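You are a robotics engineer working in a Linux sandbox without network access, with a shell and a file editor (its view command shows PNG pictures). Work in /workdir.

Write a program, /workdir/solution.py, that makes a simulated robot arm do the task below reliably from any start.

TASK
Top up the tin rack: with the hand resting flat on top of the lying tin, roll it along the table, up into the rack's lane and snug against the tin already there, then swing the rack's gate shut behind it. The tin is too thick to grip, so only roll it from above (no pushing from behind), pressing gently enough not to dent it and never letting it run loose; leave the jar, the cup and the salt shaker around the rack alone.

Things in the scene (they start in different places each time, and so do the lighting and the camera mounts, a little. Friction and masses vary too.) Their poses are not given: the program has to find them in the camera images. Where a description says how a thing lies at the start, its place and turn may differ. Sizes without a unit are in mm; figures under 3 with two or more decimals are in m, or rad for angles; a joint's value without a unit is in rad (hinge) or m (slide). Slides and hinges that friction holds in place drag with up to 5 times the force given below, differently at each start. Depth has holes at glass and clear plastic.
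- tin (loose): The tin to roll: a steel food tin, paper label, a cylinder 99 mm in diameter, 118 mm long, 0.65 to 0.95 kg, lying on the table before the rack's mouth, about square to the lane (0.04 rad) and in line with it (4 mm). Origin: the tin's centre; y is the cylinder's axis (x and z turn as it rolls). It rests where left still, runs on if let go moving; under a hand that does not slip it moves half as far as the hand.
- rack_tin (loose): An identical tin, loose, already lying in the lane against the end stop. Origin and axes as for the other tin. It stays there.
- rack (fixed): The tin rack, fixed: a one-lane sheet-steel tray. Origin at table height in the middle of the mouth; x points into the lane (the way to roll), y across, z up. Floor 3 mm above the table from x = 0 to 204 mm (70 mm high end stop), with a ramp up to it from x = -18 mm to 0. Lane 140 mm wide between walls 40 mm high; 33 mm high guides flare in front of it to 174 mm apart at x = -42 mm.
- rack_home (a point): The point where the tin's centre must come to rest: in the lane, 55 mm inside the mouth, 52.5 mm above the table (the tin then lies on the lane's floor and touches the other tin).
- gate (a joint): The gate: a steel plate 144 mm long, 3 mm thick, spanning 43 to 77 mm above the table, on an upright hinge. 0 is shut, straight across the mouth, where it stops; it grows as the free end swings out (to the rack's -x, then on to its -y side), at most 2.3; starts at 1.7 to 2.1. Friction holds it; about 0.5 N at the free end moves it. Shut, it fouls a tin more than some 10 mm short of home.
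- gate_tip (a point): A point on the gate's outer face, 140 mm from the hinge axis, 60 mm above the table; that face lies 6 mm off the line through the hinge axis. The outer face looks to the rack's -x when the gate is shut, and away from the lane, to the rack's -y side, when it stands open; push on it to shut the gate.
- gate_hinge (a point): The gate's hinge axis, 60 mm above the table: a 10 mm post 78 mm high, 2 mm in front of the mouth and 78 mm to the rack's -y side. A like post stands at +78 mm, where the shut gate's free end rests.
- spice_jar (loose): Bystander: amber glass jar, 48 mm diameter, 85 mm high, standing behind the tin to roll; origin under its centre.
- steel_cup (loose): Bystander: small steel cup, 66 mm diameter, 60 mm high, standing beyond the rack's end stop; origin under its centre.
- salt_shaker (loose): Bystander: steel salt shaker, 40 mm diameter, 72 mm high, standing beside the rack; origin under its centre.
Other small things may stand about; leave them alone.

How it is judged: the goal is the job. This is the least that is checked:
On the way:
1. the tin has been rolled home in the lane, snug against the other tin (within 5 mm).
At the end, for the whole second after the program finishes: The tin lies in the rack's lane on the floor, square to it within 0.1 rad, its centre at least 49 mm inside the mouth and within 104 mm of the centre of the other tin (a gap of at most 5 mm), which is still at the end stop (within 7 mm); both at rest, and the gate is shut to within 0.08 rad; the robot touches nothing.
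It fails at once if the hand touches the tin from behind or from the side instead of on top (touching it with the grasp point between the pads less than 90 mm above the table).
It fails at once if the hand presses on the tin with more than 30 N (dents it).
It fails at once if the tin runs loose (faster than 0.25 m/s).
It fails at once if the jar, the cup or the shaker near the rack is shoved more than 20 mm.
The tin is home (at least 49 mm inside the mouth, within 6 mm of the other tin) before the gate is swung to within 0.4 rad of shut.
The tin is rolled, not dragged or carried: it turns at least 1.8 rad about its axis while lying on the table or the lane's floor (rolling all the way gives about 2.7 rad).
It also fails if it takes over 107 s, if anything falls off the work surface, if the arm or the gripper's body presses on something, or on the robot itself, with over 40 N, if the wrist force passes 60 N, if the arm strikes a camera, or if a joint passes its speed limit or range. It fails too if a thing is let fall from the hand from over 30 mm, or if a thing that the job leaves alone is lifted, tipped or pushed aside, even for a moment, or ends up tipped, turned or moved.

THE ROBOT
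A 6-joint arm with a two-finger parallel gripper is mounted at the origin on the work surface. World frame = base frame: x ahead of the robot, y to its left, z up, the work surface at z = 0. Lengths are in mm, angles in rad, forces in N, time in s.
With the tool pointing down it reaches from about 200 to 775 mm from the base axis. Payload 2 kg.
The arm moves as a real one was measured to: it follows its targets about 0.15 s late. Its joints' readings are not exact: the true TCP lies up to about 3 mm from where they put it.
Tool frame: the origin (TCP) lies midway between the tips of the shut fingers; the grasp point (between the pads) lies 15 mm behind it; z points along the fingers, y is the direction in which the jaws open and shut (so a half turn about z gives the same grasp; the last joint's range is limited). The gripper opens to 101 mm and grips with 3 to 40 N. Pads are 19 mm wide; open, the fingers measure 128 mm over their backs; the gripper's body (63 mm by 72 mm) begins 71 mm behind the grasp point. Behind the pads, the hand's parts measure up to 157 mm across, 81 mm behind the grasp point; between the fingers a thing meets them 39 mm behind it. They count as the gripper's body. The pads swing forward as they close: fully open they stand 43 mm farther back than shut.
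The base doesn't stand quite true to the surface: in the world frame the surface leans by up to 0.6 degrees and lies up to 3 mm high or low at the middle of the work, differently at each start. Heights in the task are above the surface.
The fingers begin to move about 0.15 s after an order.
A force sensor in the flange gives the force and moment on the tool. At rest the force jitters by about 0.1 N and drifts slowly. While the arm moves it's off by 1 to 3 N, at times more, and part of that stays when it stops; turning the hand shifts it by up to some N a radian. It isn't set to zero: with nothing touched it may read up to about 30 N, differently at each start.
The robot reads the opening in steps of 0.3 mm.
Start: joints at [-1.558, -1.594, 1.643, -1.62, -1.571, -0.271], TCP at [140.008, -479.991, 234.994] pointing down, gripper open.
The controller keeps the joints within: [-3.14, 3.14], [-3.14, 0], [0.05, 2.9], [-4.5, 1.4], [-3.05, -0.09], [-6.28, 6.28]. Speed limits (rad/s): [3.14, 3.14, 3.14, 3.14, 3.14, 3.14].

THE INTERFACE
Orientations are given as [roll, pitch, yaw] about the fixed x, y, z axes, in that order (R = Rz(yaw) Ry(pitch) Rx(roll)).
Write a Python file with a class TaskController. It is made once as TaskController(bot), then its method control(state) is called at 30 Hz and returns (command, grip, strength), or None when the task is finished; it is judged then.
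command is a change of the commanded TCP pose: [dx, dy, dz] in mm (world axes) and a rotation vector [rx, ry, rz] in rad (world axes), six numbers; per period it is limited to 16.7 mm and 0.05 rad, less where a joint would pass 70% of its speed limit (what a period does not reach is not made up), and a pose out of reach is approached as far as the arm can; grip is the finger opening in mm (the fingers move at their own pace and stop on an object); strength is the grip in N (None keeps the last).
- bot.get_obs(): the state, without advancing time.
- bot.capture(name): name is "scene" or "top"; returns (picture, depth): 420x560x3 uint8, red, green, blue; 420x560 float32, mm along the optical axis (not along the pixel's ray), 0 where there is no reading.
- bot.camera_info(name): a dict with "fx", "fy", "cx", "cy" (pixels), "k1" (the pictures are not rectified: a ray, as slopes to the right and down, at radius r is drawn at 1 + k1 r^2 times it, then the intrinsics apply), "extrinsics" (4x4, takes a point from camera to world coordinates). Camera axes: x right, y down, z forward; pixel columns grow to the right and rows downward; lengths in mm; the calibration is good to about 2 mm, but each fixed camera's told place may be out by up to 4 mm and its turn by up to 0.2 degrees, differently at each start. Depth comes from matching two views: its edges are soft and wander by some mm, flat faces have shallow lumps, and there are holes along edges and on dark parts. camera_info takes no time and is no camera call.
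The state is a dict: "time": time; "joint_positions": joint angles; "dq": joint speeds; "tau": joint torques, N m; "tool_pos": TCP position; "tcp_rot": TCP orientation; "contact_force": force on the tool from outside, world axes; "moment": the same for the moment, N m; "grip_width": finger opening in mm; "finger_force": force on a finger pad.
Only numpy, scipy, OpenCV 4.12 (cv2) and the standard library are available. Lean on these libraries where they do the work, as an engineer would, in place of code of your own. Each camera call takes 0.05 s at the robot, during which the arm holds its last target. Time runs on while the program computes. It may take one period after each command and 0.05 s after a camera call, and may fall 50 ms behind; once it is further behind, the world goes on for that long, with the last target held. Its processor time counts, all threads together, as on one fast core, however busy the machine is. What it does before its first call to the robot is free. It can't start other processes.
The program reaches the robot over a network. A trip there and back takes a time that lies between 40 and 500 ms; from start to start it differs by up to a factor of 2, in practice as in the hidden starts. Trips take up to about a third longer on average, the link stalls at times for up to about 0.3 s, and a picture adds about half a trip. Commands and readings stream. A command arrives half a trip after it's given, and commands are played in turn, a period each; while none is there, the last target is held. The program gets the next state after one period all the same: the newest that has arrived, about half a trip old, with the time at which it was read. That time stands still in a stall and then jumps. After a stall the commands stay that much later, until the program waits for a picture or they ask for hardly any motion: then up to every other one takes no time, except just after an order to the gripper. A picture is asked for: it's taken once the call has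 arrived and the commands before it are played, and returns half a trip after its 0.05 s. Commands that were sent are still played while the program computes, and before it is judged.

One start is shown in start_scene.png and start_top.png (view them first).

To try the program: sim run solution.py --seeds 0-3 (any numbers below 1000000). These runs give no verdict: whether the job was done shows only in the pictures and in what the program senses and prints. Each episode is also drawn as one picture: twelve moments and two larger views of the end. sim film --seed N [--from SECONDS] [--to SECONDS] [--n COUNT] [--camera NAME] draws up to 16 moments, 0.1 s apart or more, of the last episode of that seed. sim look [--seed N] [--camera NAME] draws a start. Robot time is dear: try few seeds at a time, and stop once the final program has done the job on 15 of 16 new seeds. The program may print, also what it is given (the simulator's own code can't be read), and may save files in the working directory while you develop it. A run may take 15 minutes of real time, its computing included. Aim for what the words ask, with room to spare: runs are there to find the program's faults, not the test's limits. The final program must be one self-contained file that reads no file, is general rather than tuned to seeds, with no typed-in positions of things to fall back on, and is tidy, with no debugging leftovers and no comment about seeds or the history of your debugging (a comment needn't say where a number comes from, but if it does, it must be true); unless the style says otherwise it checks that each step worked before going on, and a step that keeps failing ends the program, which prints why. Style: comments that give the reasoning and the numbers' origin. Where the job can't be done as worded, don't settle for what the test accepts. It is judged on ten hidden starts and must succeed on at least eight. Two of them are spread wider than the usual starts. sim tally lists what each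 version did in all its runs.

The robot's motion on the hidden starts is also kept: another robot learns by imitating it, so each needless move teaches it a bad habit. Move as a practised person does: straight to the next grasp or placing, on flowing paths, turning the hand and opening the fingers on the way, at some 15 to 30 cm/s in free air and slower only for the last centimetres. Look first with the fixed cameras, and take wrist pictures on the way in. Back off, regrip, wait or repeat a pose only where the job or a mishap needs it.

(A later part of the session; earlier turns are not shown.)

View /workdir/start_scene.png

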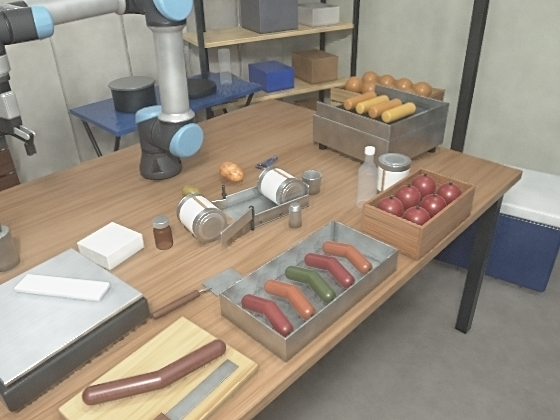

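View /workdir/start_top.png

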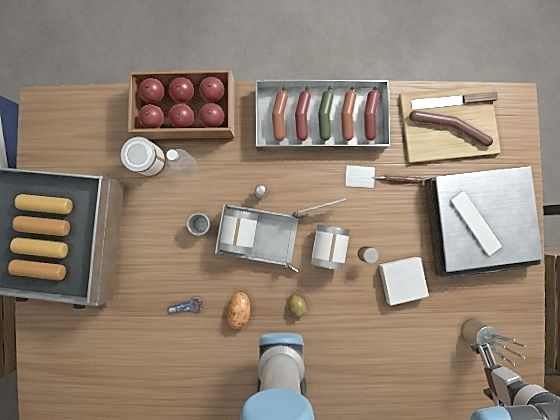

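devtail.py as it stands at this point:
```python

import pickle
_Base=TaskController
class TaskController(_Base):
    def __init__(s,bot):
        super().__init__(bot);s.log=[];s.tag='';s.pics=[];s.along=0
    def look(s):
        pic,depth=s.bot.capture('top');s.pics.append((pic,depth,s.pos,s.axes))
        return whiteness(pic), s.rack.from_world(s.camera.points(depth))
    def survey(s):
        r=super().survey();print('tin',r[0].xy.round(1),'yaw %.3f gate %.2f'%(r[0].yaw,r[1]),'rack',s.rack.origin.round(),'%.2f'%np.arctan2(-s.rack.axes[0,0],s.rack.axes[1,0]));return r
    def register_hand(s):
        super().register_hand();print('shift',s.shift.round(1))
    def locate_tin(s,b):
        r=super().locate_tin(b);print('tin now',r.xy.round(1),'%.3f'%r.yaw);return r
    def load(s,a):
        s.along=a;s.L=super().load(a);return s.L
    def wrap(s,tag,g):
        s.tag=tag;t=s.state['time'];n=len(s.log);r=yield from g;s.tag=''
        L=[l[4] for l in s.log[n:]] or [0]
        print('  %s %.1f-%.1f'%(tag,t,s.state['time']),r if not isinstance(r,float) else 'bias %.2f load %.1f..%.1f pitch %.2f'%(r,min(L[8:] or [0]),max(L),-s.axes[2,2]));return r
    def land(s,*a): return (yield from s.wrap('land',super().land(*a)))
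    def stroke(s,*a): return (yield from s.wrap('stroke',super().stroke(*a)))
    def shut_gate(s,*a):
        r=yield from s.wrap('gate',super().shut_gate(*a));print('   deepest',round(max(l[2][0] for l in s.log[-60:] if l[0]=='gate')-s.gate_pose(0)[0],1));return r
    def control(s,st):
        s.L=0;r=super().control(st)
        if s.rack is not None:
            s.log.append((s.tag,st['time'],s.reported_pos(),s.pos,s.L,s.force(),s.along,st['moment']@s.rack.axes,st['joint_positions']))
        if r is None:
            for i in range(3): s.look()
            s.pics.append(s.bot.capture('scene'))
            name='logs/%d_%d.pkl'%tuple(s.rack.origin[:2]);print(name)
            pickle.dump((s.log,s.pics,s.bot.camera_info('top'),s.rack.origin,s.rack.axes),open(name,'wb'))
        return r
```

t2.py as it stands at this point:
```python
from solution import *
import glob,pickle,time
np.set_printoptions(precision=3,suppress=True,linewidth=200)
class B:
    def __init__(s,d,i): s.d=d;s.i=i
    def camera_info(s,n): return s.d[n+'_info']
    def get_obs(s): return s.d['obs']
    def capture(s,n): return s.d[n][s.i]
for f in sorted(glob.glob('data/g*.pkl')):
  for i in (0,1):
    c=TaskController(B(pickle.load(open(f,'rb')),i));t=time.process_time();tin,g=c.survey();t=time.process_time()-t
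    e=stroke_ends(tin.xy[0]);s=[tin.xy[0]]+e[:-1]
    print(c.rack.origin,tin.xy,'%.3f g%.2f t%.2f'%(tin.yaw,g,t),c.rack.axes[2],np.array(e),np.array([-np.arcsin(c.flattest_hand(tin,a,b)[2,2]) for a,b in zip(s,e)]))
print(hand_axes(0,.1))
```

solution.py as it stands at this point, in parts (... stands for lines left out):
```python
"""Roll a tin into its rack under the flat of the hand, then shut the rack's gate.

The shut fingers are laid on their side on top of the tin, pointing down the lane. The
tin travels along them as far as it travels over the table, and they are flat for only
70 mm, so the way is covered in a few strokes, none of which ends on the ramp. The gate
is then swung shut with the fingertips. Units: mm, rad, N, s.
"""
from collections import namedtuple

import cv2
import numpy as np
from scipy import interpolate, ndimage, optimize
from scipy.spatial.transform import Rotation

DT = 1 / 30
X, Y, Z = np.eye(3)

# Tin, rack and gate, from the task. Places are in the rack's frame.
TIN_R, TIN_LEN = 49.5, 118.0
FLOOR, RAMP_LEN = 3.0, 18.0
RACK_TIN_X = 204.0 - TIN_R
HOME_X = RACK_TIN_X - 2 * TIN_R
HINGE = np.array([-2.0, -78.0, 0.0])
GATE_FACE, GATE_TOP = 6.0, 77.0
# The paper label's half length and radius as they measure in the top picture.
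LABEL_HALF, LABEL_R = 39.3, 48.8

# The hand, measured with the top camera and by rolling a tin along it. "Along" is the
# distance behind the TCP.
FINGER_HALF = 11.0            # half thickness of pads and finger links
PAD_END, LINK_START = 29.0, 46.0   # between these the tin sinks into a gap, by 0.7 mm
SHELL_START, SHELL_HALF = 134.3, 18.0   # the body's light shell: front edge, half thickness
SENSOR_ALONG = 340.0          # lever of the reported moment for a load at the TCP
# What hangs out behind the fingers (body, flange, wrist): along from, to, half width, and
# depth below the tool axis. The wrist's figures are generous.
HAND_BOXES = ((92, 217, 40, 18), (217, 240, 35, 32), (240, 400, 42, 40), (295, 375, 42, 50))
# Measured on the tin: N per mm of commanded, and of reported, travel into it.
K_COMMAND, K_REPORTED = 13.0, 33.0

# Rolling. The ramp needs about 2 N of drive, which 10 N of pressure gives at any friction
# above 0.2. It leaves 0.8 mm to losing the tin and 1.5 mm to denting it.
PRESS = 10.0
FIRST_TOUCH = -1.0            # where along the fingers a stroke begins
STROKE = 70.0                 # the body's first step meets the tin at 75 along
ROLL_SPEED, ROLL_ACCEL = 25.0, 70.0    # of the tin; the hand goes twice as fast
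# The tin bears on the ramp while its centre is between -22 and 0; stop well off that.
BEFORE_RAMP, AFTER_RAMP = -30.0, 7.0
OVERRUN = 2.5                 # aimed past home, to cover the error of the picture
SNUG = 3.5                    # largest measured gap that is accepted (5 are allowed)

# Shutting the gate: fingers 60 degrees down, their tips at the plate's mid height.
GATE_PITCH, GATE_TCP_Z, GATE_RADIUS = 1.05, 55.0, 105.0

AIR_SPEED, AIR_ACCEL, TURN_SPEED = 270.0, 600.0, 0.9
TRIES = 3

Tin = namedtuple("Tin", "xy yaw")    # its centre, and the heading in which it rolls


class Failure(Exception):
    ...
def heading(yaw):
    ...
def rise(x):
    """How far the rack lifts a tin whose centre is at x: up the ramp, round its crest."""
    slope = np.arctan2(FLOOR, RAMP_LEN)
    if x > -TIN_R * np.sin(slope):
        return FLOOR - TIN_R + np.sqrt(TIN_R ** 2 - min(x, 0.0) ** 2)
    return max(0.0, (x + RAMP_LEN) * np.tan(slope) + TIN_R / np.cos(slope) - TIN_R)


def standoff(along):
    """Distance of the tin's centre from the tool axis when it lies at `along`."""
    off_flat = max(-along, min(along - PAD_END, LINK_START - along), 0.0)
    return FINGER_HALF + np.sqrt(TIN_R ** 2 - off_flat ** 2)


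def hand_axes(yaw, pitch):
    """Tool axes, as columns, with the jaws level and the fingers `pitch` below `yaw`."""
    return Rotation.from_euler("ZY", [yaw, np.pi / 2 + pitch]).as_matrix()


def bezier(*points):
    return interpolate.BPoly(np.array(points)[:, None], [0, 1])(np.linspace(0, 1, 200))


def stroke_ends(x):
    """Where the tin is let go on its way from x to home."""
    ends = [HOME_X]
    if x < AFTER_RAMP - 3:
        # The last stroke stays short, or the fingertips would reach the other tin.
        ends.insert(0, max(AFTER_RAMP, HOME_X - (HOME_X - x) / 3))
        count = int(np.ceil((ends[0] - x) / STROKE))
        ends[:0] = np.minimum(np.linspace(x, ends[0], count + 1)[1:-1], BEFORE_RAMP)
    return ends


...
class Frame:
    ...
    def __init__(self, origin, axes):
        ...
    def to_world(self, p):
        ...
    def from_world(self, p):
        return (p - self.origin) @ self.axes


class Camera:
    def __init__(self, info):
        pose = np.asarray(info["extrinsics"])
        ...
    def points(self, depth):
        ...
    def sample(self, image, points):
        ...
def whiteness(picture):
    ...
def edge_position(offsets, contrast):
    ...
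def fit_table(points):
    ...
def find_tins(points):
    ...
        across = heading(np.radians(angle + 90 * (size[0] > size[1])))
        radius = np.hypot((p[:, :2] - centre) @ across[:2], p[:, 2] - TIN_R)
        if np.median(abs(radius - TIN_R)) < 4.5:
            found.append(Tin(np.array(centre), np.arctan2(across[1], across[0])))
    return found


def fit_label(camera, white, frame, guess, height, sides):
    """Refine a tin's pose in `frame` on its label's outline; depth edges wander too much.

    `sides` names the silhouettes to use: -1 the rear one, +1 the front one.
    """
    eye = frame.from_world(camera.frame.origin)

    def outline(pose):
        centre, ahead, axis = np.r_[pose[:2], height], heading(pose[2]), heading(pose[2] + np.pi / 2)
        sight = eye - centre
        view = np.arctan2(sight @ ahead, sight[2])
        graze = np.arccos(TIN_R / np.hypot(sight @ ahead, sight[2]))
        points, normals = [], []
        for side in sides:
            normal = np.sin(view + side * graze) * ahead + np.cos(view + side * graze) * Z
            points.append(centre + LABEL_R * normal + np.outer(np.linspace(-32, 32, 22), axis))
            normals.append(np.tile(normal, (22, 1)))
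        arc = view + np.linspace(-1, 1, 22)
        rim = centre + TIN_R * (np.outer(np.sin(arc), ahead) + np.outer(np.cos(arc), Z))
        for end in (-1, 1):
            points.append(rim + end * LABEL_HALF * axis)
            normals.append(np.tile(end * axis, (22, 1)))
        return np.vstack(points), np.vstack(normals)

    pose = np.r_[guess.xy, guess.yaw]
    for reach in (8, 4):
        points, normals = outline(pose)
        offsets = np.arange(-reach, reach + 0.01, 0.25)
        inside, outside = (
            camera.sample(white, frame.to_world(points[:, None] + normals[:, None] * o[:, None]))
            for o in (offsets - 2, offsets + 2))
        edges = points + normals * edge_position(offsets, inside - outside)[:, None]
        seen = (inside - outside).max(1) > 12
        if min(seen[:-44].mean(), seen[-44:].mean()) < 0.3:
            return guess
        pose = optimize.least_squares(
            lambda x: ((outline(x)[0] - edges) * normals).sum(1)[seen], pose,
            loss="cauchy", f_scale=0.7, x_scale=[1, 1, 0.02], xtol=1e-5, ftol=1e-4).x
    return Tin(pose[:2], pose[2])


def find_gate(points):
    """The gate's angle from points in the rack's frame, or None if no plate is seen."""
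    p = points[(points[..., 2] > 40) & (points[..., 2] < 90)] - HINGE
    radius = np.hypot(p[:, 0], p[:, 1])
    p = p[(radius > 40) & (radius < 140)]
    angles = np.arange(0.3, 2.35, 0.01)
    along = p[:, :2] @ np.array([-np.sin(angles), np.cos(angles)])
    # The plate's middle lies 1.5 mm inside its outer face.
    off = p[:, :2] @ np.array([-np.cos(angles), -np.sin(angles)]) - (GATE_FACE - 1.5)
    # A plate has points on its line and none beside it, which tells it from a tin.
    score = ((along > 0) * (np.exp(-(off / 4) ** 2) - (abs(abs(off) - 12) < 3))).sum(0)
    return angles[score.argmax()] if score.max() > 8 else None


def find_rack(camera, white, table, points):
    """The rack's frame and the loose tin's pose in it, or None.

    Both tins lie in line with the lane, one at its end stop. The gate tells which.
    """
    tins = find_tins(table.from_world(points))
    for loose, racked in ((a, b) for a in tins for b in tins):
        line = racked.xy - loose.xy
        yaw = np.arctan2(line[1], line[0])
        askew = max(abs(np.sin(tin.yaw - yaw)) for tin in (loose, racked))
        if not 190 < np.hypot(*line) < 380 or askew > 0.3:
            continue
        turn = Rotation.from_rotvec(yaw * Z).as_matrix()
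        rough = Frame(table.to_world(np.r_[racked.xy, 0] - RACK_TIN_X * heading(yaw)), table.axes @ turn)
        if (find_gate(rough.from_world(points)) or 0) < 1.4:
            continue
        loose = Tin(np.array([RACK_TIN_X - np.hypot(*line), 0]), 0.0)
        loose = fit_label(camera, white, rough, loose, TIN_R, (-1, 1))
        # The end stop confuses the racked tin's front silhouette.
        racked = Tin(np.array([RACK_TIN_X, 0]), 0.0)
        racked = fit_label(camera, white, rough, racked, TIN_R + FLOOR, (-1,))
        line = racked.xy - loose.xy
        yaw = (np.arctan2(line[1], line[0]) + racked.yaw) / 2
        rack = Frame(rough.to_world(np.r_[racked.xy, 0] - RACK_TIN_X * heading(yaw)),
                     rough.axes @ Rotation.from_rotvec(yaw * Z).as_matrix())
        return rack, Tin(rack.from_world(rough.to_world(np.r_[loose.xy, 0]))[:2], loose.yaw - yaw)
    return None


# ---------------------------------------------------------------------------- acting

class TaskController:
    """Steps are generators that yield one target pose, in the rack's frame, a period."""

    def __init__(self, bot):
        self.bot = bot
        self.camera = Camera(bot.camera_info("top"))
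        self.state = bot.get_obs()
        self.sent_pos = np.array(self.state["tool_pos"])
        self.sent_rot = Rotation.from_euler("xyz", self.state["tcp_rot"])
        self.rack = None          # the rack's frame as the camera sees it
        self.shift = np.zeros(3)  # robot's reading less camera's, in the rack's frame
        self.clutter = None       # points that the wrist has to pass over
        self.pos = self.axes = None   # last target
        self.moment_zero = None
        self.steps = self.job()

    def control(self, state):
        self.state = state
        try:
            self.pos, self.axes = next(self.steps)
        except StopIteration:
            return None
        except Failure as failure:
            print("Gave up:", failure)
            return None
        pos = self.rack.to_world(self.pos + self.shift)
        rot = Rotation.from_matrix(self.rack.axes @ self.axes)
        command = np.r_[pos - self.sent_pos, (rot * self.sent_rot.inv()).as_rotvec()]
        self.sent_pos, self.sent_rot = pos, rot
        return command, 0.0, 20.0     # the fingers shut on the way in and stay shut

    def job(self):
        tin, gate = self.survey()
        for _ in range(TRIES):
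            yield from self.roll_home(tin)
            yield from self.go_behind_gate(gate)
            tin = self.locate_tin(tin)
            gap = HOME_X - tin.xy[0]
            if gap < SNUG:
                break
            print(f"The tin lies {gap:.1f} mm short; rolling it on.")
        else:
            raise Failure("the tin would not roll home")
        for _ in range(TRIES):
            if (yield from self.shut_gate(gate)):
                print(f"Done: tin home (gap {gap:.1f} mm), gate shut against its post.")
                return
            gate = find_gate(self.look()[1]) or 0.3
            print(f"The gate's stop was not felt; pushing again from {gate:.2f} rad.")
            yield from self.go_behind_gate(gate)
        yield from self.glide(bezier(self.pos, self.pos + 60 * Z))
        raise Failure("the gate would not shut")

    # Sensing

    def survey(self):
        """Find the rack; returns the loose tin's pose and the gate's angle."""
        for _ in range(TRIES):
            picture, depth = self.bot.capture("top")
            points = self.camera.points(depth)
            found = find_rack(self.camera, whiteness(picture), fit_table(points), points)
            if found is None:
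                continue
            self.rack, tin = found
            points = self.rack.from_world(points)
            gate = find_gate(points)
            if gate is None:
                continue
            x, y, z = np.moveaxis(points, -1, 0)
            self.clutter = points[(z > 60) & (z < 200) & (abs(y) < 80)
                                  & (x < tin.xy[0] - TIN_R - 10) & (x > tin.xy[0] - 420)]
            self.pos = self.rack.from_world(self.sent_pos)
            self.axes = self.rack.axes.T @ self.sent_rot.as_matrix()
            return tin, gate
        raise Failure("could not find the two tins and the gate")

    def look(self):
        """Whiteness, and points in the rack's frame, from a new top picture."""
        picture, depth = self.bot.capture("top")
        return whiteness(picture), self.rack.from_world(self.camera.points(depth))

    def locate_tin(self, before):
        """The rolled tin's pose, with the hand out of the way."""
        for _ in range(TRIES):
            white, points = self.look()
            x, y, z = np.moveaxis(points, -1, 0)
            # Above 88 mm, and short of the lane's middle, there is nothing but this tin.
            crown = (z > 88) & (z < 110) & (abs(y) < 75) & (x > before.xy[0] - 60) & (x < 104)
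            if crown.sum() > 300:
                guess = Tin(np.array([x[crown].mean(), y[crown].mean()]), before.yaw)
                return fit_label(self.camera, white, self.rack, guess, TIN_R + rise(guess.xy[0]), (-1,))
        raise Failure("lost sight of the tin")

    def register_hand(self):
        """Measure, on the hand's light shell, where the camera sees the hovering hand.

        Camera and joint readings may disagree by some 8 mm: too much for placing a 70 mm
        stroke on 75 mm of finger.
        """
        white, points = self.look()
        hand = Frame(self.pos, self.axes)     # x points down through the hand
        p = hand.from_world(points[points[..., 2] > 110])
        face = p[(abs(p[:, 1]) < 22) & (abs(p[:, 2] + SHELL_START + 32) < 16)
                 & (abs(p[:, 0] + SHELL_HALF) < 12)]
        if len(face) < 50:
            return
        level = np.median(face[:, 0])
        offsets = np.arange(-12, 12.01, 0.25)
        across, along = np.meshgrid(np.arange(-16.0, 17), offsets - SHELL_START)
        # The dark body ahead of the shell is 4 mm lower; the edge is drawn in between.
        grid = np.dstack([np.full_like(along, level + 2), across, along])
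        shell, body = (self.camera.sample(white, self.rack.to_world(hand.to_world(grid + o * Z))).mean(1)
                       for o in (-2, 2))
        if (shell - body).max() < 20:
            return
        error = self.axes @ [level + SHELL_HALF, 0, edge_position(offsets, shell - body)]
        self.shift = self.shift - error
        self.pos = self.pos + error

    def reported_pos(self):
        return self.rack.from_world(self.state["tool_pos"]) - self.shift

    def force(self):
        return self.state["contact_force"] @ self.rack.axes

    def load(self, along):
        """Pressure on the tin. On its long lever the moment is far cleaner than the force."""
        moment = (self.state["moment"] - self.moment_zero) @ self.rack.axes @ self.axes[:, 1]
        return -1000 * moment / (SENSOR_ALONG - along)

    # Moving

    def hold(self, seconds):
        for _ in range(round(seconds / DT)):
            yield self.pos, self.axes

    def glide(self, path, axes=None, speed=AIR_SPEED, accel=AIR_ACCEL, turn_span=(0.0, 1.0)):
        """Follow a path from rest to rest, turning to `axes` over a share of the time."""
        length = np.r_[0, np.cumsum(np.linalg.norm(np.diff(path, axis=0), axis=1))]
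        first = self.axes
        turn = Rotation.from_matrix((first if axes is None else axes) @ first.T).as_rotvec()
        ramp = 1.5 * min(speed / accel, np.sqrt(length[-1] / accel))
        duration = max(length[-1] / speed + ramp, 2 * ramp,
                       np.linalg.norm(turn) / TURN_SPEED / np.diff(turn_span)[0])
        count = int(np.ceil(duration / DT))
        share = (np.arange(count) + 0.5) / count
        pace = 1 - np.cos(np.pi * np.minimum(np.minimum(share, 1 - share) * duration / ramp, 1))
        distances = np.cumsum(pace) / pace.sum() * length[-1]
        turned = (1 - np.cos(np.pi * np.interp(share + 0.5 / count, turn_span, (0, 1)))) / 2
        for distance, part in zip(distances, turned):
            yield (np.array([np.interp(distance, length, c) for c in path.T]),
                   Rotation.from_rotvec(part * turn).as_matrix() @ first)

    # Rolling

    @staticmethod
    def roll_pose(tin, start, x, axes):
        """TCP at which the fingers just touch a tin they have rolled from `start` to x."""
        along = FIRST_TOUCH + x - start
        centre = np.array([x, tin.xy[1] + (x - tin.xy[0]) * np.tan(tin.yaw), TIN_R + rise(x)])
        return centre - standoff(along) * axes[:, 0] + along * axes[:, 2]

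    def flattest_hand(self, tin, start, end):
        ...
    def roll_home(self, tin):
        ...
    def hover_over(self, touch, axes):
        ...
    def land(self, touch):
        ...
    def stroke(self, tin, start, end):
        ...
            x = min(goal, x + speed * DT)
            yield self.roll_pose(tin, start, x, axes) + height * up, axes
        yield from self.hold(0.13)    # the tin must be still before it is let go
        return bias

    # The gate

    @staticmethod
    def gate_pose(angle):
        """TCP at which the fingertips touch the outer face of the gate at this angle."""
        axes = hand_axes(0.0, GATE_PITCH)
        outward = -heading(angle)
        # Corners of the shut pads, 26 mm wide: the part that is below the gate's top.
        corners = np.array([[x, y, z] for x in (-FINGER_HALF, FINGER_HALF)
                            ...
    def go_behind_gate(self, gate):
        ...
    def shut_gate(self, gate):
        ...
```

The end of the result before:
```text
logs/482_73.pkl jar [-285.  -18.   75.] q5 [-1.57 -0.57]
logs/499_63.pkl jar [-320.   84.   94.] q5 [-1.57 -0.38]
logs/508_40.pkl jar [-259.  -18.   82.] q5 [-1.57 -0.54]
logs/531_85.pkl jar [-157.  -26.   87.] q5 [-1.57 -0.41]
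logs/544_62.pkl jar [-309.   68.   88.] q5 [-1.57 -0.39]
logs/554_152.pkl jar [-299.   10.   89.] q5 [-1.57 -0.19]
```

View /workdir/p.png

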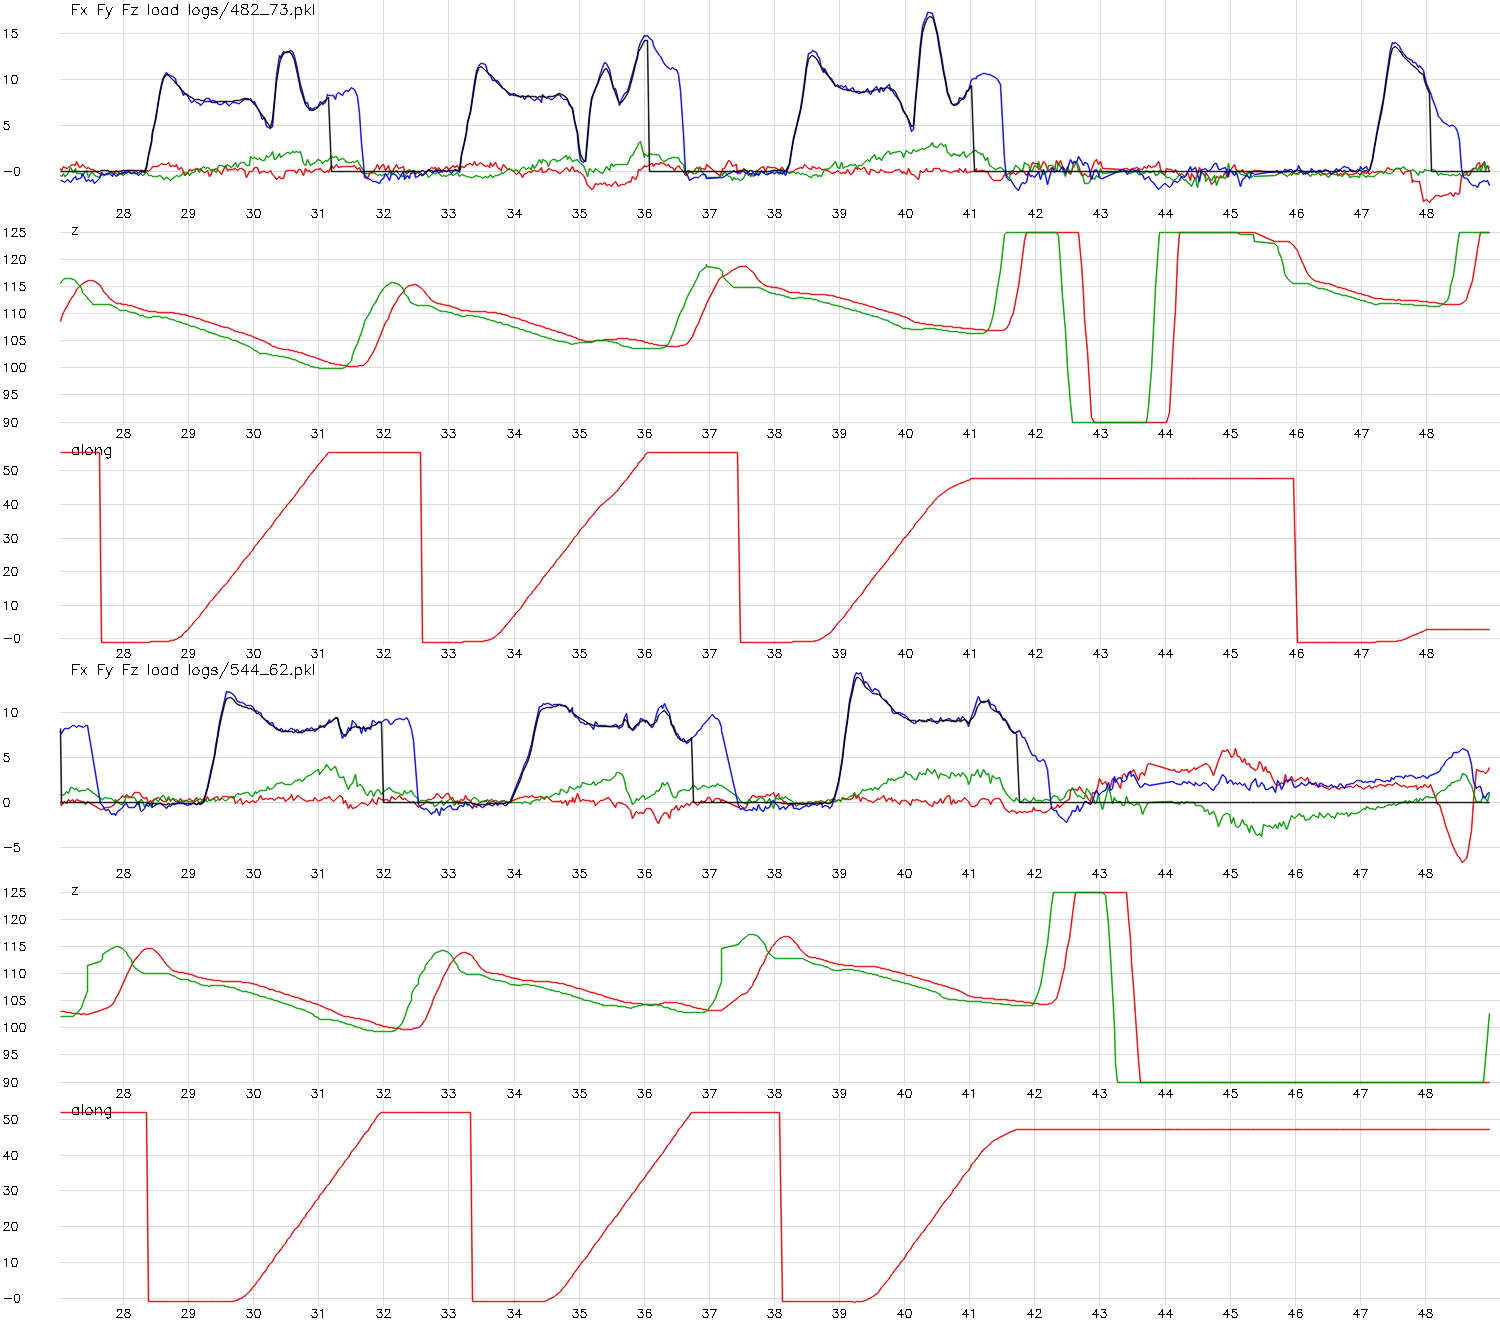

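```bash
cd /workdir; python3 - <<'E'
s=open('solution.py').read()
def between(a,b,new):
    global s
    i=s.index(a);j=s.index(b,i) if b else len(s);s=s[:i]+new+s[j:]
def rep(a,b):
    global s
    assert a in s,a;s=s.replace(a,b)
rep("""tin travels along them as far as it travels over the table, and they are flat for only
70 mm, so the way is covered in a few strokes, none of which ends on the ramp. The gate
is then swung shut with the fingertips. Units: mm, rad, N, s.""","""tin travels along them as far as it travels over the table, and they take only 79 mm of
that, so the way is covered in strokes: up to the ramp, over it, and home. The gate is
then swung shut with the fingertips. Units: mm, rad, N, s.""")
between("FINGER_HALF = ","SHELL_START,","""FINGER_HALF, PADS_HALF = 11.0, 13.0     # half thickness of the fingers, half width of the pads
PAD_END, LINK_START = 29.0, 46.0        # between these the tin sinks into a gap, by 0.7 mm
""")
rep("SENSOR_ALONG = 340.0          #","SENSOR_ALONG = 340.0                    #")
between("# Rolling. The ramp","AIR_SPEED,","""# The arm has a UR5e's dimensions, which match its reported poses: the wrist's centre lies
# this far along the hand, and this far beside the plane in which the arm bends.
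WRIST_ALONG, WRIST_OFFSET = 333.0, 133.3

# Rolling. The ramp needs about 2 N of drive. This pressure gives that amply, and leaves
# 0.8 mm to losing the tin and 1.5 mm to denting it.
PRESS = 11.0
ROLL_SPEED, ROLL_ACCEL = 25.0, 70.0     # of the tin; the hand goes twice as fast
# The tin's run along the fingers: from where the tilted pads' front edge lies on its very
# top, to 4 mm before it meets the step up to the gripper's body.
FIRST_ALONG, LAST_ALONG = -8.0, 71.0
# The tin bears on the ramp while its centre is between -22 and 0, and must not be let go
# there. The smooth links cannot hold it on the slope either: a stroke that starts in this
# range climbs the steep part (up to -8) on the rubber pads.
RAMP_STARTS, AFTER_RAMP = (-52.0, -32.0), 7.0
OVERRUN = 2.5     # aimed past home, to cover the picture's error; the links slide on the tin
SNUG = 3.5        # largest measured gap that is accepted (5 are allowed)

# Shutting the gate: fingers 60 degrees down, their tips at the plate's mid height. They
# come down GATE_GAP off its face, at one of these distances from the hinge.
GATE_PITCH, GATE_TCP_Z, GATE_GAP, GATE_RADII = 1.05, 55.0, 18.0, (100.0, 85.0, 70.0, 55.0)

""")
rep("GATE_FACE, GATE_TOP = 6.0, 77.0","GATE_FACE = 6.0")
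rep("TIN_R, TIN_LEN = 49.5, 118.0","TIN_R = 49.5")
between("def standoff(","def hand_axes","")
between("def stroke_ends(","# -----",'''def stroke_ends(x, longest):
    """Where the tin is let go on its way from x to home."""
    ends = []
    if x < RAMP_STARTS[0]:
        before_ramp = np.clip(x + longest - 8, *RAMP_STARTS)
        ends += list(np.linspace(x, before_ramp, int(np.ceil((before_ramp - x) / longest)) + 1)[1:])
    if x < AFTER_RAMP - 3:
        ends.append(AFTER_RAMP)
    return ends + [HOME_X]


class Stroke:
    """One roll of the tin from x = start to x = end, in the rack's frame.

    The fingers' underside slopes by `pitch` and lies along the tin's top line. Within that
    plane the hand is turned by `swivel`.
    """

    def __init__(self, tin, start, end, pitch, swivel):
        self.tin, self.start, self.end, self.swivel = tin, start, end, swivel
        plane = hand_axes(tin.yaw, pitch)
        self.up, self.forward = -plane[:, 0], plane[:, 2]
        self.axes = Rotation.from_rotvec(swivel * self.up).as_matrix() @ plane
        # The last stroke is short. Begun further along, it is past the gap when the tins meet.
        self.first = 0.0 if end == HOME_X else FIRST_ALONG

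    def along(self, x):
        return self.first + x - self.start

    def tcp(self, x):
        """Where the fingers just touch the tin when it has rolled to x."""
        along, cos, sin = self.along(x), np.cos(self.swivel), np.sin(self.swivel)
        # Swivelled, the corners of the pads and of the links (20 mm off the axis) reach further.
        tip, pad_end = -PADS_HALF * sin, PAD_END * cos + PADS_HALF * sin
        link_start = LINK_START * cos - 20 * sin
        off_flat = max(tip - along, min(along - pad_end, link_start - along), 0.0)
        y = self.tin.xy[1] + (x - self.tin.xy[0]) * np.tan(self.tin.yaw)
        return (np.array([x, y, TIN_R + rise(x)]) + along * self.forward
                + (FINGER_HALF + np.sqrt(TIN_R ** 2 - off_flat ** 2)) * self.up)

    def tin_x(self, tcp):
        """How far a hand at `tcp` has rolled the tin: half its own travel."""
        ahead = heading(self.tin.yaw)
        origin = self.tcp(self.start)
        return self.start + (tcp - origin) @ ahead / (1 + self.forward @ ahead)


''')
between("def find_gate(","# -----",'''def find_gate(points, least=0.3):
    """The gate's angle (`least` or more) and its score, from points in the rack's frame."""
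    p = points[(points[..., 2] > 40) & (points[..., 2] < 90)] - HINGE
    radius = np.hypot(p[:, 0], p[:, 1])
    p = p[(radius > 40) & (radius < 140)]
    angles = np.arange(least, 2.35, 0.01)
    along = p[:, :2] @ np.array([-np.sin(angles), np.cos(angles)])
    # The plate's middle lies 1.5 mm inside its outer face.
    off = p[:, :2] @ np.array([-np.cos(angles), -np.sin(angles)]) - (GATE_FACE - 1.5)
    # A plate has points on its line and none beside it, which tells it from a tin.
    score = ((along > 0) * (np.exp(-(off / 4) ** 2) - (abs(abs(off) - 12) < 3))).sum(0)
    return angles[score.argmax()], score.max()


def find_rack(camera, white, points):
    """The rack's frame, the loose tin's pose in it and the gate's angle, or None.

    Both tins lie in line with the lane, one at its end stop. The open gate tells which.
    """
    table = fit_table(points)
    tins = find_tins(table.from_world(points))
    candidates = []
    for loose, racked in itertools.permutations(tins, 2):
        line = racked.xy - loose.xy
        distance, yaw = np.hypot(*line), np.arctan2(line[1], line[0])
        if 190 < distance < 380 and max(abs(np.sin(t.yaw - yaw)) for t in (loose, racked)) < 0.3:
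            rough = table.child(np.r_[racked.xy, 0] - RACK_TIN_X * heading(yaw), yaw)
            candidates.append((find_gate(rough.from_world(points), 1.5)[1], distance, rough))
    score, distance, rough = max(candidates, key=lambda c: c[0], default=(0, 0, None))
    if score < GATE_SCORE:
        return None
    loose = fit_label(camera, white, rough, Tin(np.array([RACK_TIN_X - distance, 0]), 0.0), (-1, 1))
    # The end stop confuses the racked tin's front silhouette.
    racked = fit_label(camera, white, rough, Tin(np.array([RACK_TIN_X, 0]), 0.0), (-1,))
    line = racked.xy - loose.xy
    yaw = (np.arctan2(line[1], line[0]) + racked.yaw) / 2
    rack = rough.child(np.r_[racked.xy, 0] - RACK_TIN_X * heading(yaw), yaw)
    tin = Tin(rack.from_world(rough.to_world(np.r_[loose.xy, 0]))[:2], loose.yaw - yaw)
    return rack, tin, find_gate(rack.from_world(points), 1.5)[0]


''')
rep("from collections import","import itertools\nfrom collections import")
rep("LABEL_HALF, LABEL_R = 39.3, 48.8\n","LABEL_HALF, LABEL_R = 39.3, 48.8\nGATE_SCORE = 10     # pixels on a line that make a gate; the plate is 33 long where it is sought\n")
rep("""        return (p - self.origin) @ self.axes
""","""        return (p - self.origin) @ self.axes

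    def child(self, origin, yaw):
        \"\"\"A frame shifted, and turned about z, within this one.\"\"\"
        return Frame(self.to_world(origin), self.axes @ Rotation.from_rotvec(yaw * Z).as_matrix())
""")
rep("guess, height, sides):","guess, sides):")
rep("""    eye = frame.from_world(camera.frame.origin)
""","""    eye, height = frame.from_world(camera.frame.origin), TIN_R + rise(guess.xy[0])
""")
rep("        self.clutter = None       # points that the wrist has to pass over\n","        self.standing = None      # points of everything over 38 mm high, from the first look\n")
between("    def job(self):","    def look(self)",'''    def job(self):
        tin, gate = self.survey()
        radius = self.gate_radius(gate)
        for _ in range(TRIES):
            yield from self.roll_home(tin)
            # Behind the gate the hand is also out of the camera's view of the lane.
            yield from self.go_behind_gate(gate, radius)
            tin = self.locate_tin(tin)
            gap = HOME_X - tin.xy[0]
            if gap < SNUG:
                break
            print(f"The tin lies {gap:.1f} mm short of home.")
            yield from self.hold(1.5)     # it may still be rolling
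            tin = self.locate_tin(tin)
        else:
            raise Failure("the tin would not roll home")
        for _ in range(TRIES):
            if (yield from self.shut_gate(gate, radius)):
                print(f"Done: tin home (gap {gap:.1f} mm), gate shut against its post.")
                return
            print("The gate's stop was not felt where it should be.")
            angle, score = find_gate(self.look()[1])
            gate = angle if score > GATE_SCORE else 0.3
            yield from self.go_behind_gate(gate, radius)
        raise Failure("the gate would not shut")

    # Sensing

    def survey(self):
        """Find the rack; returns the loose tin's pose and the gate's angle."""
        for _ in range(TRIES):
            picture, depth = self.bot.capture("top")
            points = self.camera.points(depth)
            found = find_rack(self.camera, whiteness(picture), points)
            if found is not None:
                self.rack, tin, gate = found
                points = self.rack.from_world(points)
                x, y, z = np.moveaxis(points, -1, 0)
                loose_tin = (abs(x - tin.xy[0]) < TIN_R + 10) & (abs(y - tin.xy[1]) < 70)
                self.standing = points[(z > 38) & (z < 200) & (abs(y) < 260) & (abs(x) < 600) & ~loose_tin]
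                self.pos = self.rack.from_world(self.sent_pos)
                self.axes = self.rack.axes.T @ self.sent_rot.as_matrix()
                return tin, gate
        raise Failure("could not find the two tins and the gate")

''')
rep("""                return fit_label(self.camera, white, self.rack, guess, TIN_R + rise(guess.xy[0]), (-1,))""",
"""                # In the lane, the other tin hides the front silhouette.
                return fit_label(self.camera, white, self.rack, guess, (-1,) if guess.xy[0] > 0 else (-1, 1))""")
rep("""& (x > before.xy[0] - 60) & (x < 104)""","""& (x > before.xy[0] - 110) & (x < 104)""")
between("    def register_hand","    def reported_pos",'''    def register_hand(self):
        """Measure, on the hand's light shell, where the camera sees the hovering hand.

        Camera and joint readings may disagree by some 10 mm: too much for placing a stroke
        on the fingers, or for feeling only the last millimetres to the tin and the post.
        """
        hand = Frame(self.pos, self.axes)     # x points down through the hand
        offsets = np.arange(-14, 14.01, 0.25)
        across, along = np.meshgrid(np.arange(-16.0, 17), offsets - SHELL_START)
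        for _ in range(TRIES):
            white, points = self.look()
            p = hand.from_world(points[points[..., 2] > 110])
            face = p[(abs(p[:, 1]) < 22) & (abs(p[:, 2] + SHELL_START + 32) < 16)
                     & (abs(p[:, 0] + SHELL_HALF) < 14)]
            if len(face) < 50:
                continue
            level = np.median(face[:, 0])
            # The dark body ahead of the shell is 4 mm lower; the edge is drawn in between.
            grid = np.dstack([np.full_like(along, level + 2), across, along])
            shell, body = (self.camera.sample(white, self.rack.to_world(hand.to_world(grid + o * Z))).mean(1)
                           for o in (-2, 2))
            if (shell - body).max() > 20:
                error = self.axes @ [level + SHELL_HALF, 0, edge_position(offsets, shell - body)]
                self.shift, self.pos = self.shift - error, self.pos + error
                return
        raise Failure("could not see the hand above the tin")

''')
between("    @staticmethod\n    def roll_pose",None,'''    def swivel_for(self, tin, x, along):
        """The turn of the hand off the tin's heading that the wrist needs with the tin at x.

        A flat hand square to the arm's plane is singular, and beyond that the wrist would
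        flip down towards the table. This keeps it 0.2 rad short of there.
        """
        for swivel in np.arange(0, 0.5, 0.02):
            ahead = heading(tin.yaw + swivel)
            wrist = self.rack.to_world(np.array([x + along, tin.xy[1], 0]) - WRIST_ALONG * ahead)
            plane = np.arctan2(wrist[1], wrist[0]) - np.arcsin(WRIST_OFFSET / np.hypot(*wrist[:2]))
            if self.rack.axes @ ahead @ heading(plane) < -np.sin(WRIST_MARGIN):
                return swivel
        raise Failure("the wrist cannot lay the hand along this lane")

    def plan_stroke(self, tin, start, end):
        """The flattest stroke whose body and wrist pass 12 mm over the jar and the like.

        At the steepest pitch tried, the grasp point still stays over 95 mm high.
        """
        swivel = self.swivel_for(tin, end, end - start)
        for pitch in np.arange(0.10, 0.235, 0.01):
            stroke = Stroke(tin, start, end, pitch, swivel)
            p = np.vstack([Frame(stroke.tcp(x), stroke.axes).from_world(self.standing[self.standing[:, 2] > 65])
                           for x in np.linspace(start, end, 4)])
            p = p[abs(p[:, 1]) < 60]
            hits = sum(np.sum((-p[:, 2] > near - 10) & (-p[:, 2] < far + 10)
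                              & (abs(p[:, 1]) < width + 10) & (p[:, 0] < depth + 12))
                       for near, far, width, depth in HAND_BOXES)
            if hits < 5:      # a few stray points are depth noise
                return stroke
        raise Failure("no room behind the tin to lay the hand flat")

    def roll_home(self, tin):
        """Roll the tin home stroke by stroke; a mishap ends it early."""
        # Swivelled, a corner of the body's step meets the tin sooner: 40 mm for each rad.
        longest = LAST_ALONG - FIRST_ALONG - 40 * self.swivel_for(tin, RAMP_STARTS[1], LAST_ALONG)
        ends = stroke_ends(tin.xy[0], longest)
        strokes = [self.plan_stroke(tin, *span) for span in zip([tin.xy[0]] + ends, ends)]
        bias = None       # how much higher than modelled the tin is felt
        for stroke in strokes:
            touch, up = stroke.tcp(stroke.start), stroke.up
            if bias is None:
                yield from self.hover_over(touch, stroke.axes)
                yield from self.glide(bezier(self.pos, touch + 3.5 * up))
            else:
                # Straight off the tin and straight on again: sliding would set it rolling.
                lift, land = self.pos, touch + (bias + 0.8) * up
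                yield from self.glide(bezier(lift, lift + 5 * up, lift + 11 * up, land + 10 * up, land + 4 * up, land),
                                      stroke.axes, accel=400, turn_span=(0.2, 0.8))
            if not (yield from self.land(stroke, -7.0 if bias is None else bias - 2.5)):
                return
            bias = yield from self.roll(stroke)
            if bias is None:
                return

    def hover_over(self, touch, axes):
        """Arc to 14 mm over the tin, then register the hand and zero the sensor there."""
        hover = touch + 14 * Z
        # Leave upwards, clear of whatever stands near, and arrive from straight above.
        high = max(self.pos[2] + 30, hover[2] + 100)
        yield from self.glide(bezier(self.pos, np.r_[self.pos[:2], high], np.r_[hover[:2], high], hover),
                              axes, turn_span=(0.05, 0.85))
        yield from self.hold(0.17)    # the arm's lag
        self.register_hand()
        self.moment_zero = self.bot.get_obs()["moment"]

    def land(self, stroke, lowest):
        """Lower the fingers until they bear on the tin; False if it is not there by `lowest`.

        The target never leads the reported position by more than 1.2 mm, which caps the
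        force near 16 N however late the readings come.
        """
        touch = stroke.tcp(stroke.start)
        height = (self.pos - touch) @ stroke.up
        deadline = self.state["time"] + 8
        while True:
            offset = self.reported_pos() - touch
            reported = offset @ stroke.up
            # Until the arm has arrived, the readings are still those of the last stroke.
            if np.linalg.norm(offset - height * stroke.up) < 3:
                if self.load(stroke.first) > 3:
                    return True
                if reported < lowest:
                    return False
                height = min(height, max(height - 6 * DT, reported - 1.2))
            if self.state["time"] > deadline:
                return False
            yield touch + height * stroke.up, stroke.axes

    def roll(self, stroke):
        """Roll the tin through a stroke at even pressure; None if it got away.

        The readings come too late to follow the ramp, so the known shapes are fed forward.
        Each reading, paired with the position it was taken at, only tells how far off that
        model the tin is (the bias, which is returned). That holds whatever the delay.
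        """
        last = stroke.end == HOME_X
        goal = stroke.end + OVERRUN * last
        x, speed, held = stroke.start, 0.0, self.state["time"]
        height = (self.pos - stroke.tcp(x)) @ stroke.up
        while x < goal:
            reported = self.reported_pos()
            x_then = stroke.tin_x(reported)
            load = self.load(stroke.along(x_then))
            bias = (reported - stroke.tcp(x_then)) @ stroke.up + load / K_REPORTED
            height += 0.2 * (bias - PRESS / K_COMMAND - height)
            if load > 1:
                held = self.state["time"]
            elif self.state["time"] > held + 0.6:
                return None
            # Ease off while the pressure is wrong, and for the last millimetres to the other tin.
            limit = min(ROLL_SPEED * np.interp(abs(load - PRESS), (7, 11), (1, 0.2)),
                        np.sqrt(1.6 * ROLL_ACCEL * (goal - x)) + 0.3)
            if last:
                limit = min(limit, np.interp(HOME_X - x, (2, 8), (8, ROLL_SPEED)))
            speed += np.clip(limit - speed, -1.5 * ROLL_ACCEL * DT, ROLL_ACCEL * DT)
            x = min(goal, x + speed * DT)
            yield stroke.tcp(x) + height * stroke.up, stroke.axes
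        yield from self.hold(0.13)    # the tin must be still before it is let go
        return bias

    # The gate

    @staticmethod
    def gate_arc(first, last, radius):
        """TCPs at which the fingertips touch the gate's outer face as it swings between angles."""
        angles = np.linspace(first, last, 100)
        outward = -np.c_[np.cos(angles), np.sin(angles), 0 * angles]
        # Corners of that part of the shut pads which is below the gate's top.
        corners = np.array(list(itertools.product((-FINGER_HALF, FINGER_HALF), (-PADS_HALF, PADS_HALF), (0, -20))))
        reach = -(outward @ hand_axes(0.0, GATE_PITCH) @ corners.T).min(1, keepdims=True)
        return HINGE + GATE_TCP_Z * Z + radius * np.cross(outward, Z) + (GATE_FACE + reach) * outward

    def gate_radius(self, gate):
        """The longest lever at which the fingertips find room behind the gate."""
        beyond = self.standing[(self.standing - HINGE) @ -heading(gate) > GATE_FACE + 12]
        beyond = beyond[beyond[:, 1] < HINGE[1] - 12]
        for radius in GATE_RADII:
            start = self.gate_arc(gate + GATE_GAP / radius, 0, radius)[0]
            # The slanted fingers reach 25 mm around the TCP below 80 mm; 10 mm are to spare.
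            if np.sum(np.linalg.norm(beyond[:, :2] - start[:2], axis=1) < 35) < 5:
                break
        return radius

    def go_behind_gate(self, gate, radius):
        """Lift off, arc over the rack while turning the fingers down, and drop behind the gate."""
        target = self.gate_arc(gate + GATE_GAP / radius, 0, radius)[0]
        yield from self.glide(
            bezier(self.pos, self.pos + 20 * Z, np.r_[self.pos[:2], 160], np.r_[target[:2], 175],
                   target + 60 * Z, target), hand_axes(0.0, GATE_PITCH), turn_span=(0.12, 0.85))

    def shut_gate(self, gate, radius):
        """Swing the gate round, feel for its stop and lift away; True if the stop was felt."""
        # The swing ends 3 mm short of the stop, which is more than the registration's error.
        arc = self.gate_arc(gate + GATE_GAP / radius, 3.0 / radius, radius)
        yield from self.glide(arc, speed=150, accel=400)
        stop = self.gate_arc(0, 0, radius)[0, 0]
        x, drag, felt = self.pos[0], self.force()[0], False
        deadline = self.state["time"] + 6
        while not felt and x < stop + 8 and self.state["time"] < deadline:
            reported = self.reported_pos()[0]
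            # The hinge's drag and the sensor's offset are read as the hand slows down.
            if reported < arc[-1, 0] - 1.0:
                drag = self.force()[0]
            felt = drag - self.force()[0] > 4
            # As in landing, the target's lead over the reported position caps the force.
            x = max(x, min(x + 6 * DT, reported + 1.6))
            yield np.r_[x, self.pos[1:]], self.axes
        yield from self.glide(bezier(self.pos, self.pos - 15 * X, self.pos - 20 * X + 45 * Z))
        return felt and abs(reported - stop) < 6
''')
rep("WRIST_ALONG, WRIST_OFFSET = 333.0, 133.3\n","WRIST_ALONG, WRIST_OFFSET = 333.0, 133.3\nWRIST_MARGIN = 0.2\n")
rep("This keeps it 0.2 rad short of there.","This keeps it WRIST_MARGIN short of there.")
open('solution.py','w').write(s)
d=open('devtail.py').read()
d=d.replace("def stroke(s,*a): return (yield from s.wrap('stroke',super().stroke(*a)))","def roll(s,k):\n        print('  %.0f>%.0f swivel %.2f touch bias %.2f'%(k.start,k.end,k.swivel,(s.reported_pos()-k.tcp(k.start))@k.up+s.L/33));return (yield from s.wrap('roll',super().roll(k)))")
d=d.replace("s.gate_pose(0)[0],1))","s.gate_arc(0,0,a[1])[0,0],1),'r',a[1])").replace("r=super().survey();","s.first=(s.bot.capture('top'),s.bot.capture('scene'));r=super().survey();")
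d=d.replace("s.rack.origin,s.rack.axes)","s.rack.origin,s.rack.axes,s.first)").replace("for i in range(3): s.look()","for i in range(4): s.look()")
d=d.replace("def land(s,*a): return (yield from s.wrap('land',super().land(*a)))\n","")
d=d.replace("        def roll","    def roll").replace("print(name)","print(name,'q5 %.2f'%max(l[8][4] for l in s.log),'min tcp z in roll %.0f'%min(l[2][2] for l in s.log if l[0]=='roll'))")
open('devtail.py','w').write(d)
t=open('t2.py').read().split("    e=stroke_ends")[0]+"""    e=stroke_ends(tin.xy[0],79);s=[tin.xy[0]]+e[:-1];t2=time.process_time();K=[c.plan_stroke(tin,a,b) for a,b in zip(s,e)];t2=time.process_time()-t2
    P=c.camera.points(c.bot.capture('top')[1]);sw=c.rack.child(np.array([tin.xy[0]+154.5,0,0]),np.pi)
    print(c.rack.origin,tin.xy,'%.3f g%.2f t%.2f %.2f'%(tin.yaw,g,t,t2),np.array(e),np.array([(-k.forward[2],k.swivel) for k in K]).ravel(),c.gate_radius(g),'score %.0f swapped %.0f'%(find_gate(c.rack.from_world(P),1.5)[1],find_gate(sw.from_world(P),1.5)[1]))
"""
open('t2.py','w').write(t)
E
python3 t2.py; cat devtail.py | sed -n 18,30p
```

```text
[529.474  47.181   3.191] [-111.978    0.69 ] -0.005 g1.81 t0.09 0.04 [-40.978   7.     55.5  ] [0.149 0.    0.149 0.    0.13  0.   ] 100.0 score 77 swapped 0
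[529.456  47.155   3.202] [-111.986    0.657] -0.004 g1.82 t0.08 0.05 [-40.986   7.     55.5  ] [0.14  0.    0.149 0.    0.13  0.   ] 100.0 score 70 swapped 0
[487.844  10.796   5.984] [-84.893   1.03 ] 0.018 g1.77 t0.10 0.05 [-32.    7.   55.5] [0.149 0.    0.12  0.    0.14  0.   ] 100.0 score 56 swapped 0
[487.882  10.787   6.081] [-84.88    1.049] 0.019 g1.78 t0.11 0.06 [-32.    7.   55.5] [0.159 0.    0.13  0.    0.14  0.   ] 100.0 score 54 swapped 0
[482.278  73.141  -0.924] [-126.023   -0.696] -0.023 g2.09 t0.10 0.06 [-52.    7.   55.5] [0.159 0.    0.149 0.    0.13  0.   ] 100.0 score 48 swapped 0
[482.339  73.073  -0.789] [-125.975   -0.572] -0.024 g2.09 t0.11 0.07 [-52.    7.   55.5] [0.169 0.    0.149 0.    0.14  0.   ] 100.0 score 58 swapped 0
[499.166  63.708  -1.138] [-97.613   0.728] -0.027 g1.87 t0.09 0.06 [-32.    7.   55.5] [0.149 0.    0.14  0.    0.14  0.   ] 100.0 score 36 swapped 0
[499.178  63.751  -0.986] [-97.643   0.646] -0.026 g1.90 t0.10 0.06 [-32.    7.   55.5] [0.159 0.    0.14  0.    0.14  0.   ] 100.0 score 58 swapped 0
[544.036  62.869  -2.835] [-127.378   -1.752] -0.040 g1.82 t0.09 0.05 [-52.    7.   55.5] [0.149 0.    0.14  0.    0.13  0.   ] 100.0 score 76 swapped 0
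[544.074  62.856  -2.822] [-127.36    -1.756] -0.039 g1.81 t0.11 0.07 [-52.    7.   55.5] [0.149 0.    0.149 0.    0.13  0.   ] 100.0 score 66 swapped 0
[554.568 152.175  -3.146] [-97.742  -0.881] -0.020 g2.08 t0.10 0.05 [-32.    7.   55.5] [0.149 0.    0.14  0.    0.14  0.06 ] 85.0 score 67 swapped 0
[554.553 152.097  -3.007] [-97.663  -0.89 ] -0.020 g2.08 t0.11 0.05 [-32.    7.   55.5] [0.159 0.    0.14  0.    0.14  0.06 ] 70.0 score 74 swapped 0
    def wrap(s,tag,g):
        s.tag=tag;t=s.state['time'];n=len(s.log);r=yield from g;s.tag=''
        L=[l[4] for l in s.log[n:]] or [0]
        print('  %s %.1f-%.1f'%(tag,t,s.state['time']),r if not isinstance(r,float) else 'bias %.2f load %.1f..%.1f pitch %.2f'%(r,min(L[8:] or [0]),max(L),-s.axes[2,2]));return r
    def roll(s,k):
        print('  %.0f>%.0f swivel %.2f touch bias %.2f'%(k.start,k.end,k.swivel,(s.reported_pos()-k.tcp(k.start))@k.up+s.L/33));return (yield from s.wrap('roll',super().roll(k)))
    def shut_gate(s,*a):
        r=yield from s.wrap('gate',super().shut_gate(*a));print('   deepest',round(max(l[2][0] for l in s.log[-60:] if l[0]=='gate')-s.gate_arc(0,0,a[1])[0,0],1),'r',a[1]);return r
    def control(s,st):
        s.L=0;r=super().control(st)
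        if s.rack is not None:
            s.log.append((s.tag,st['time'],s.reported_pos(),s.pos,s.L,s.force(),s.along,st['moment']@s.rack.axes,st['joint_positions']))
        if r is None:
```

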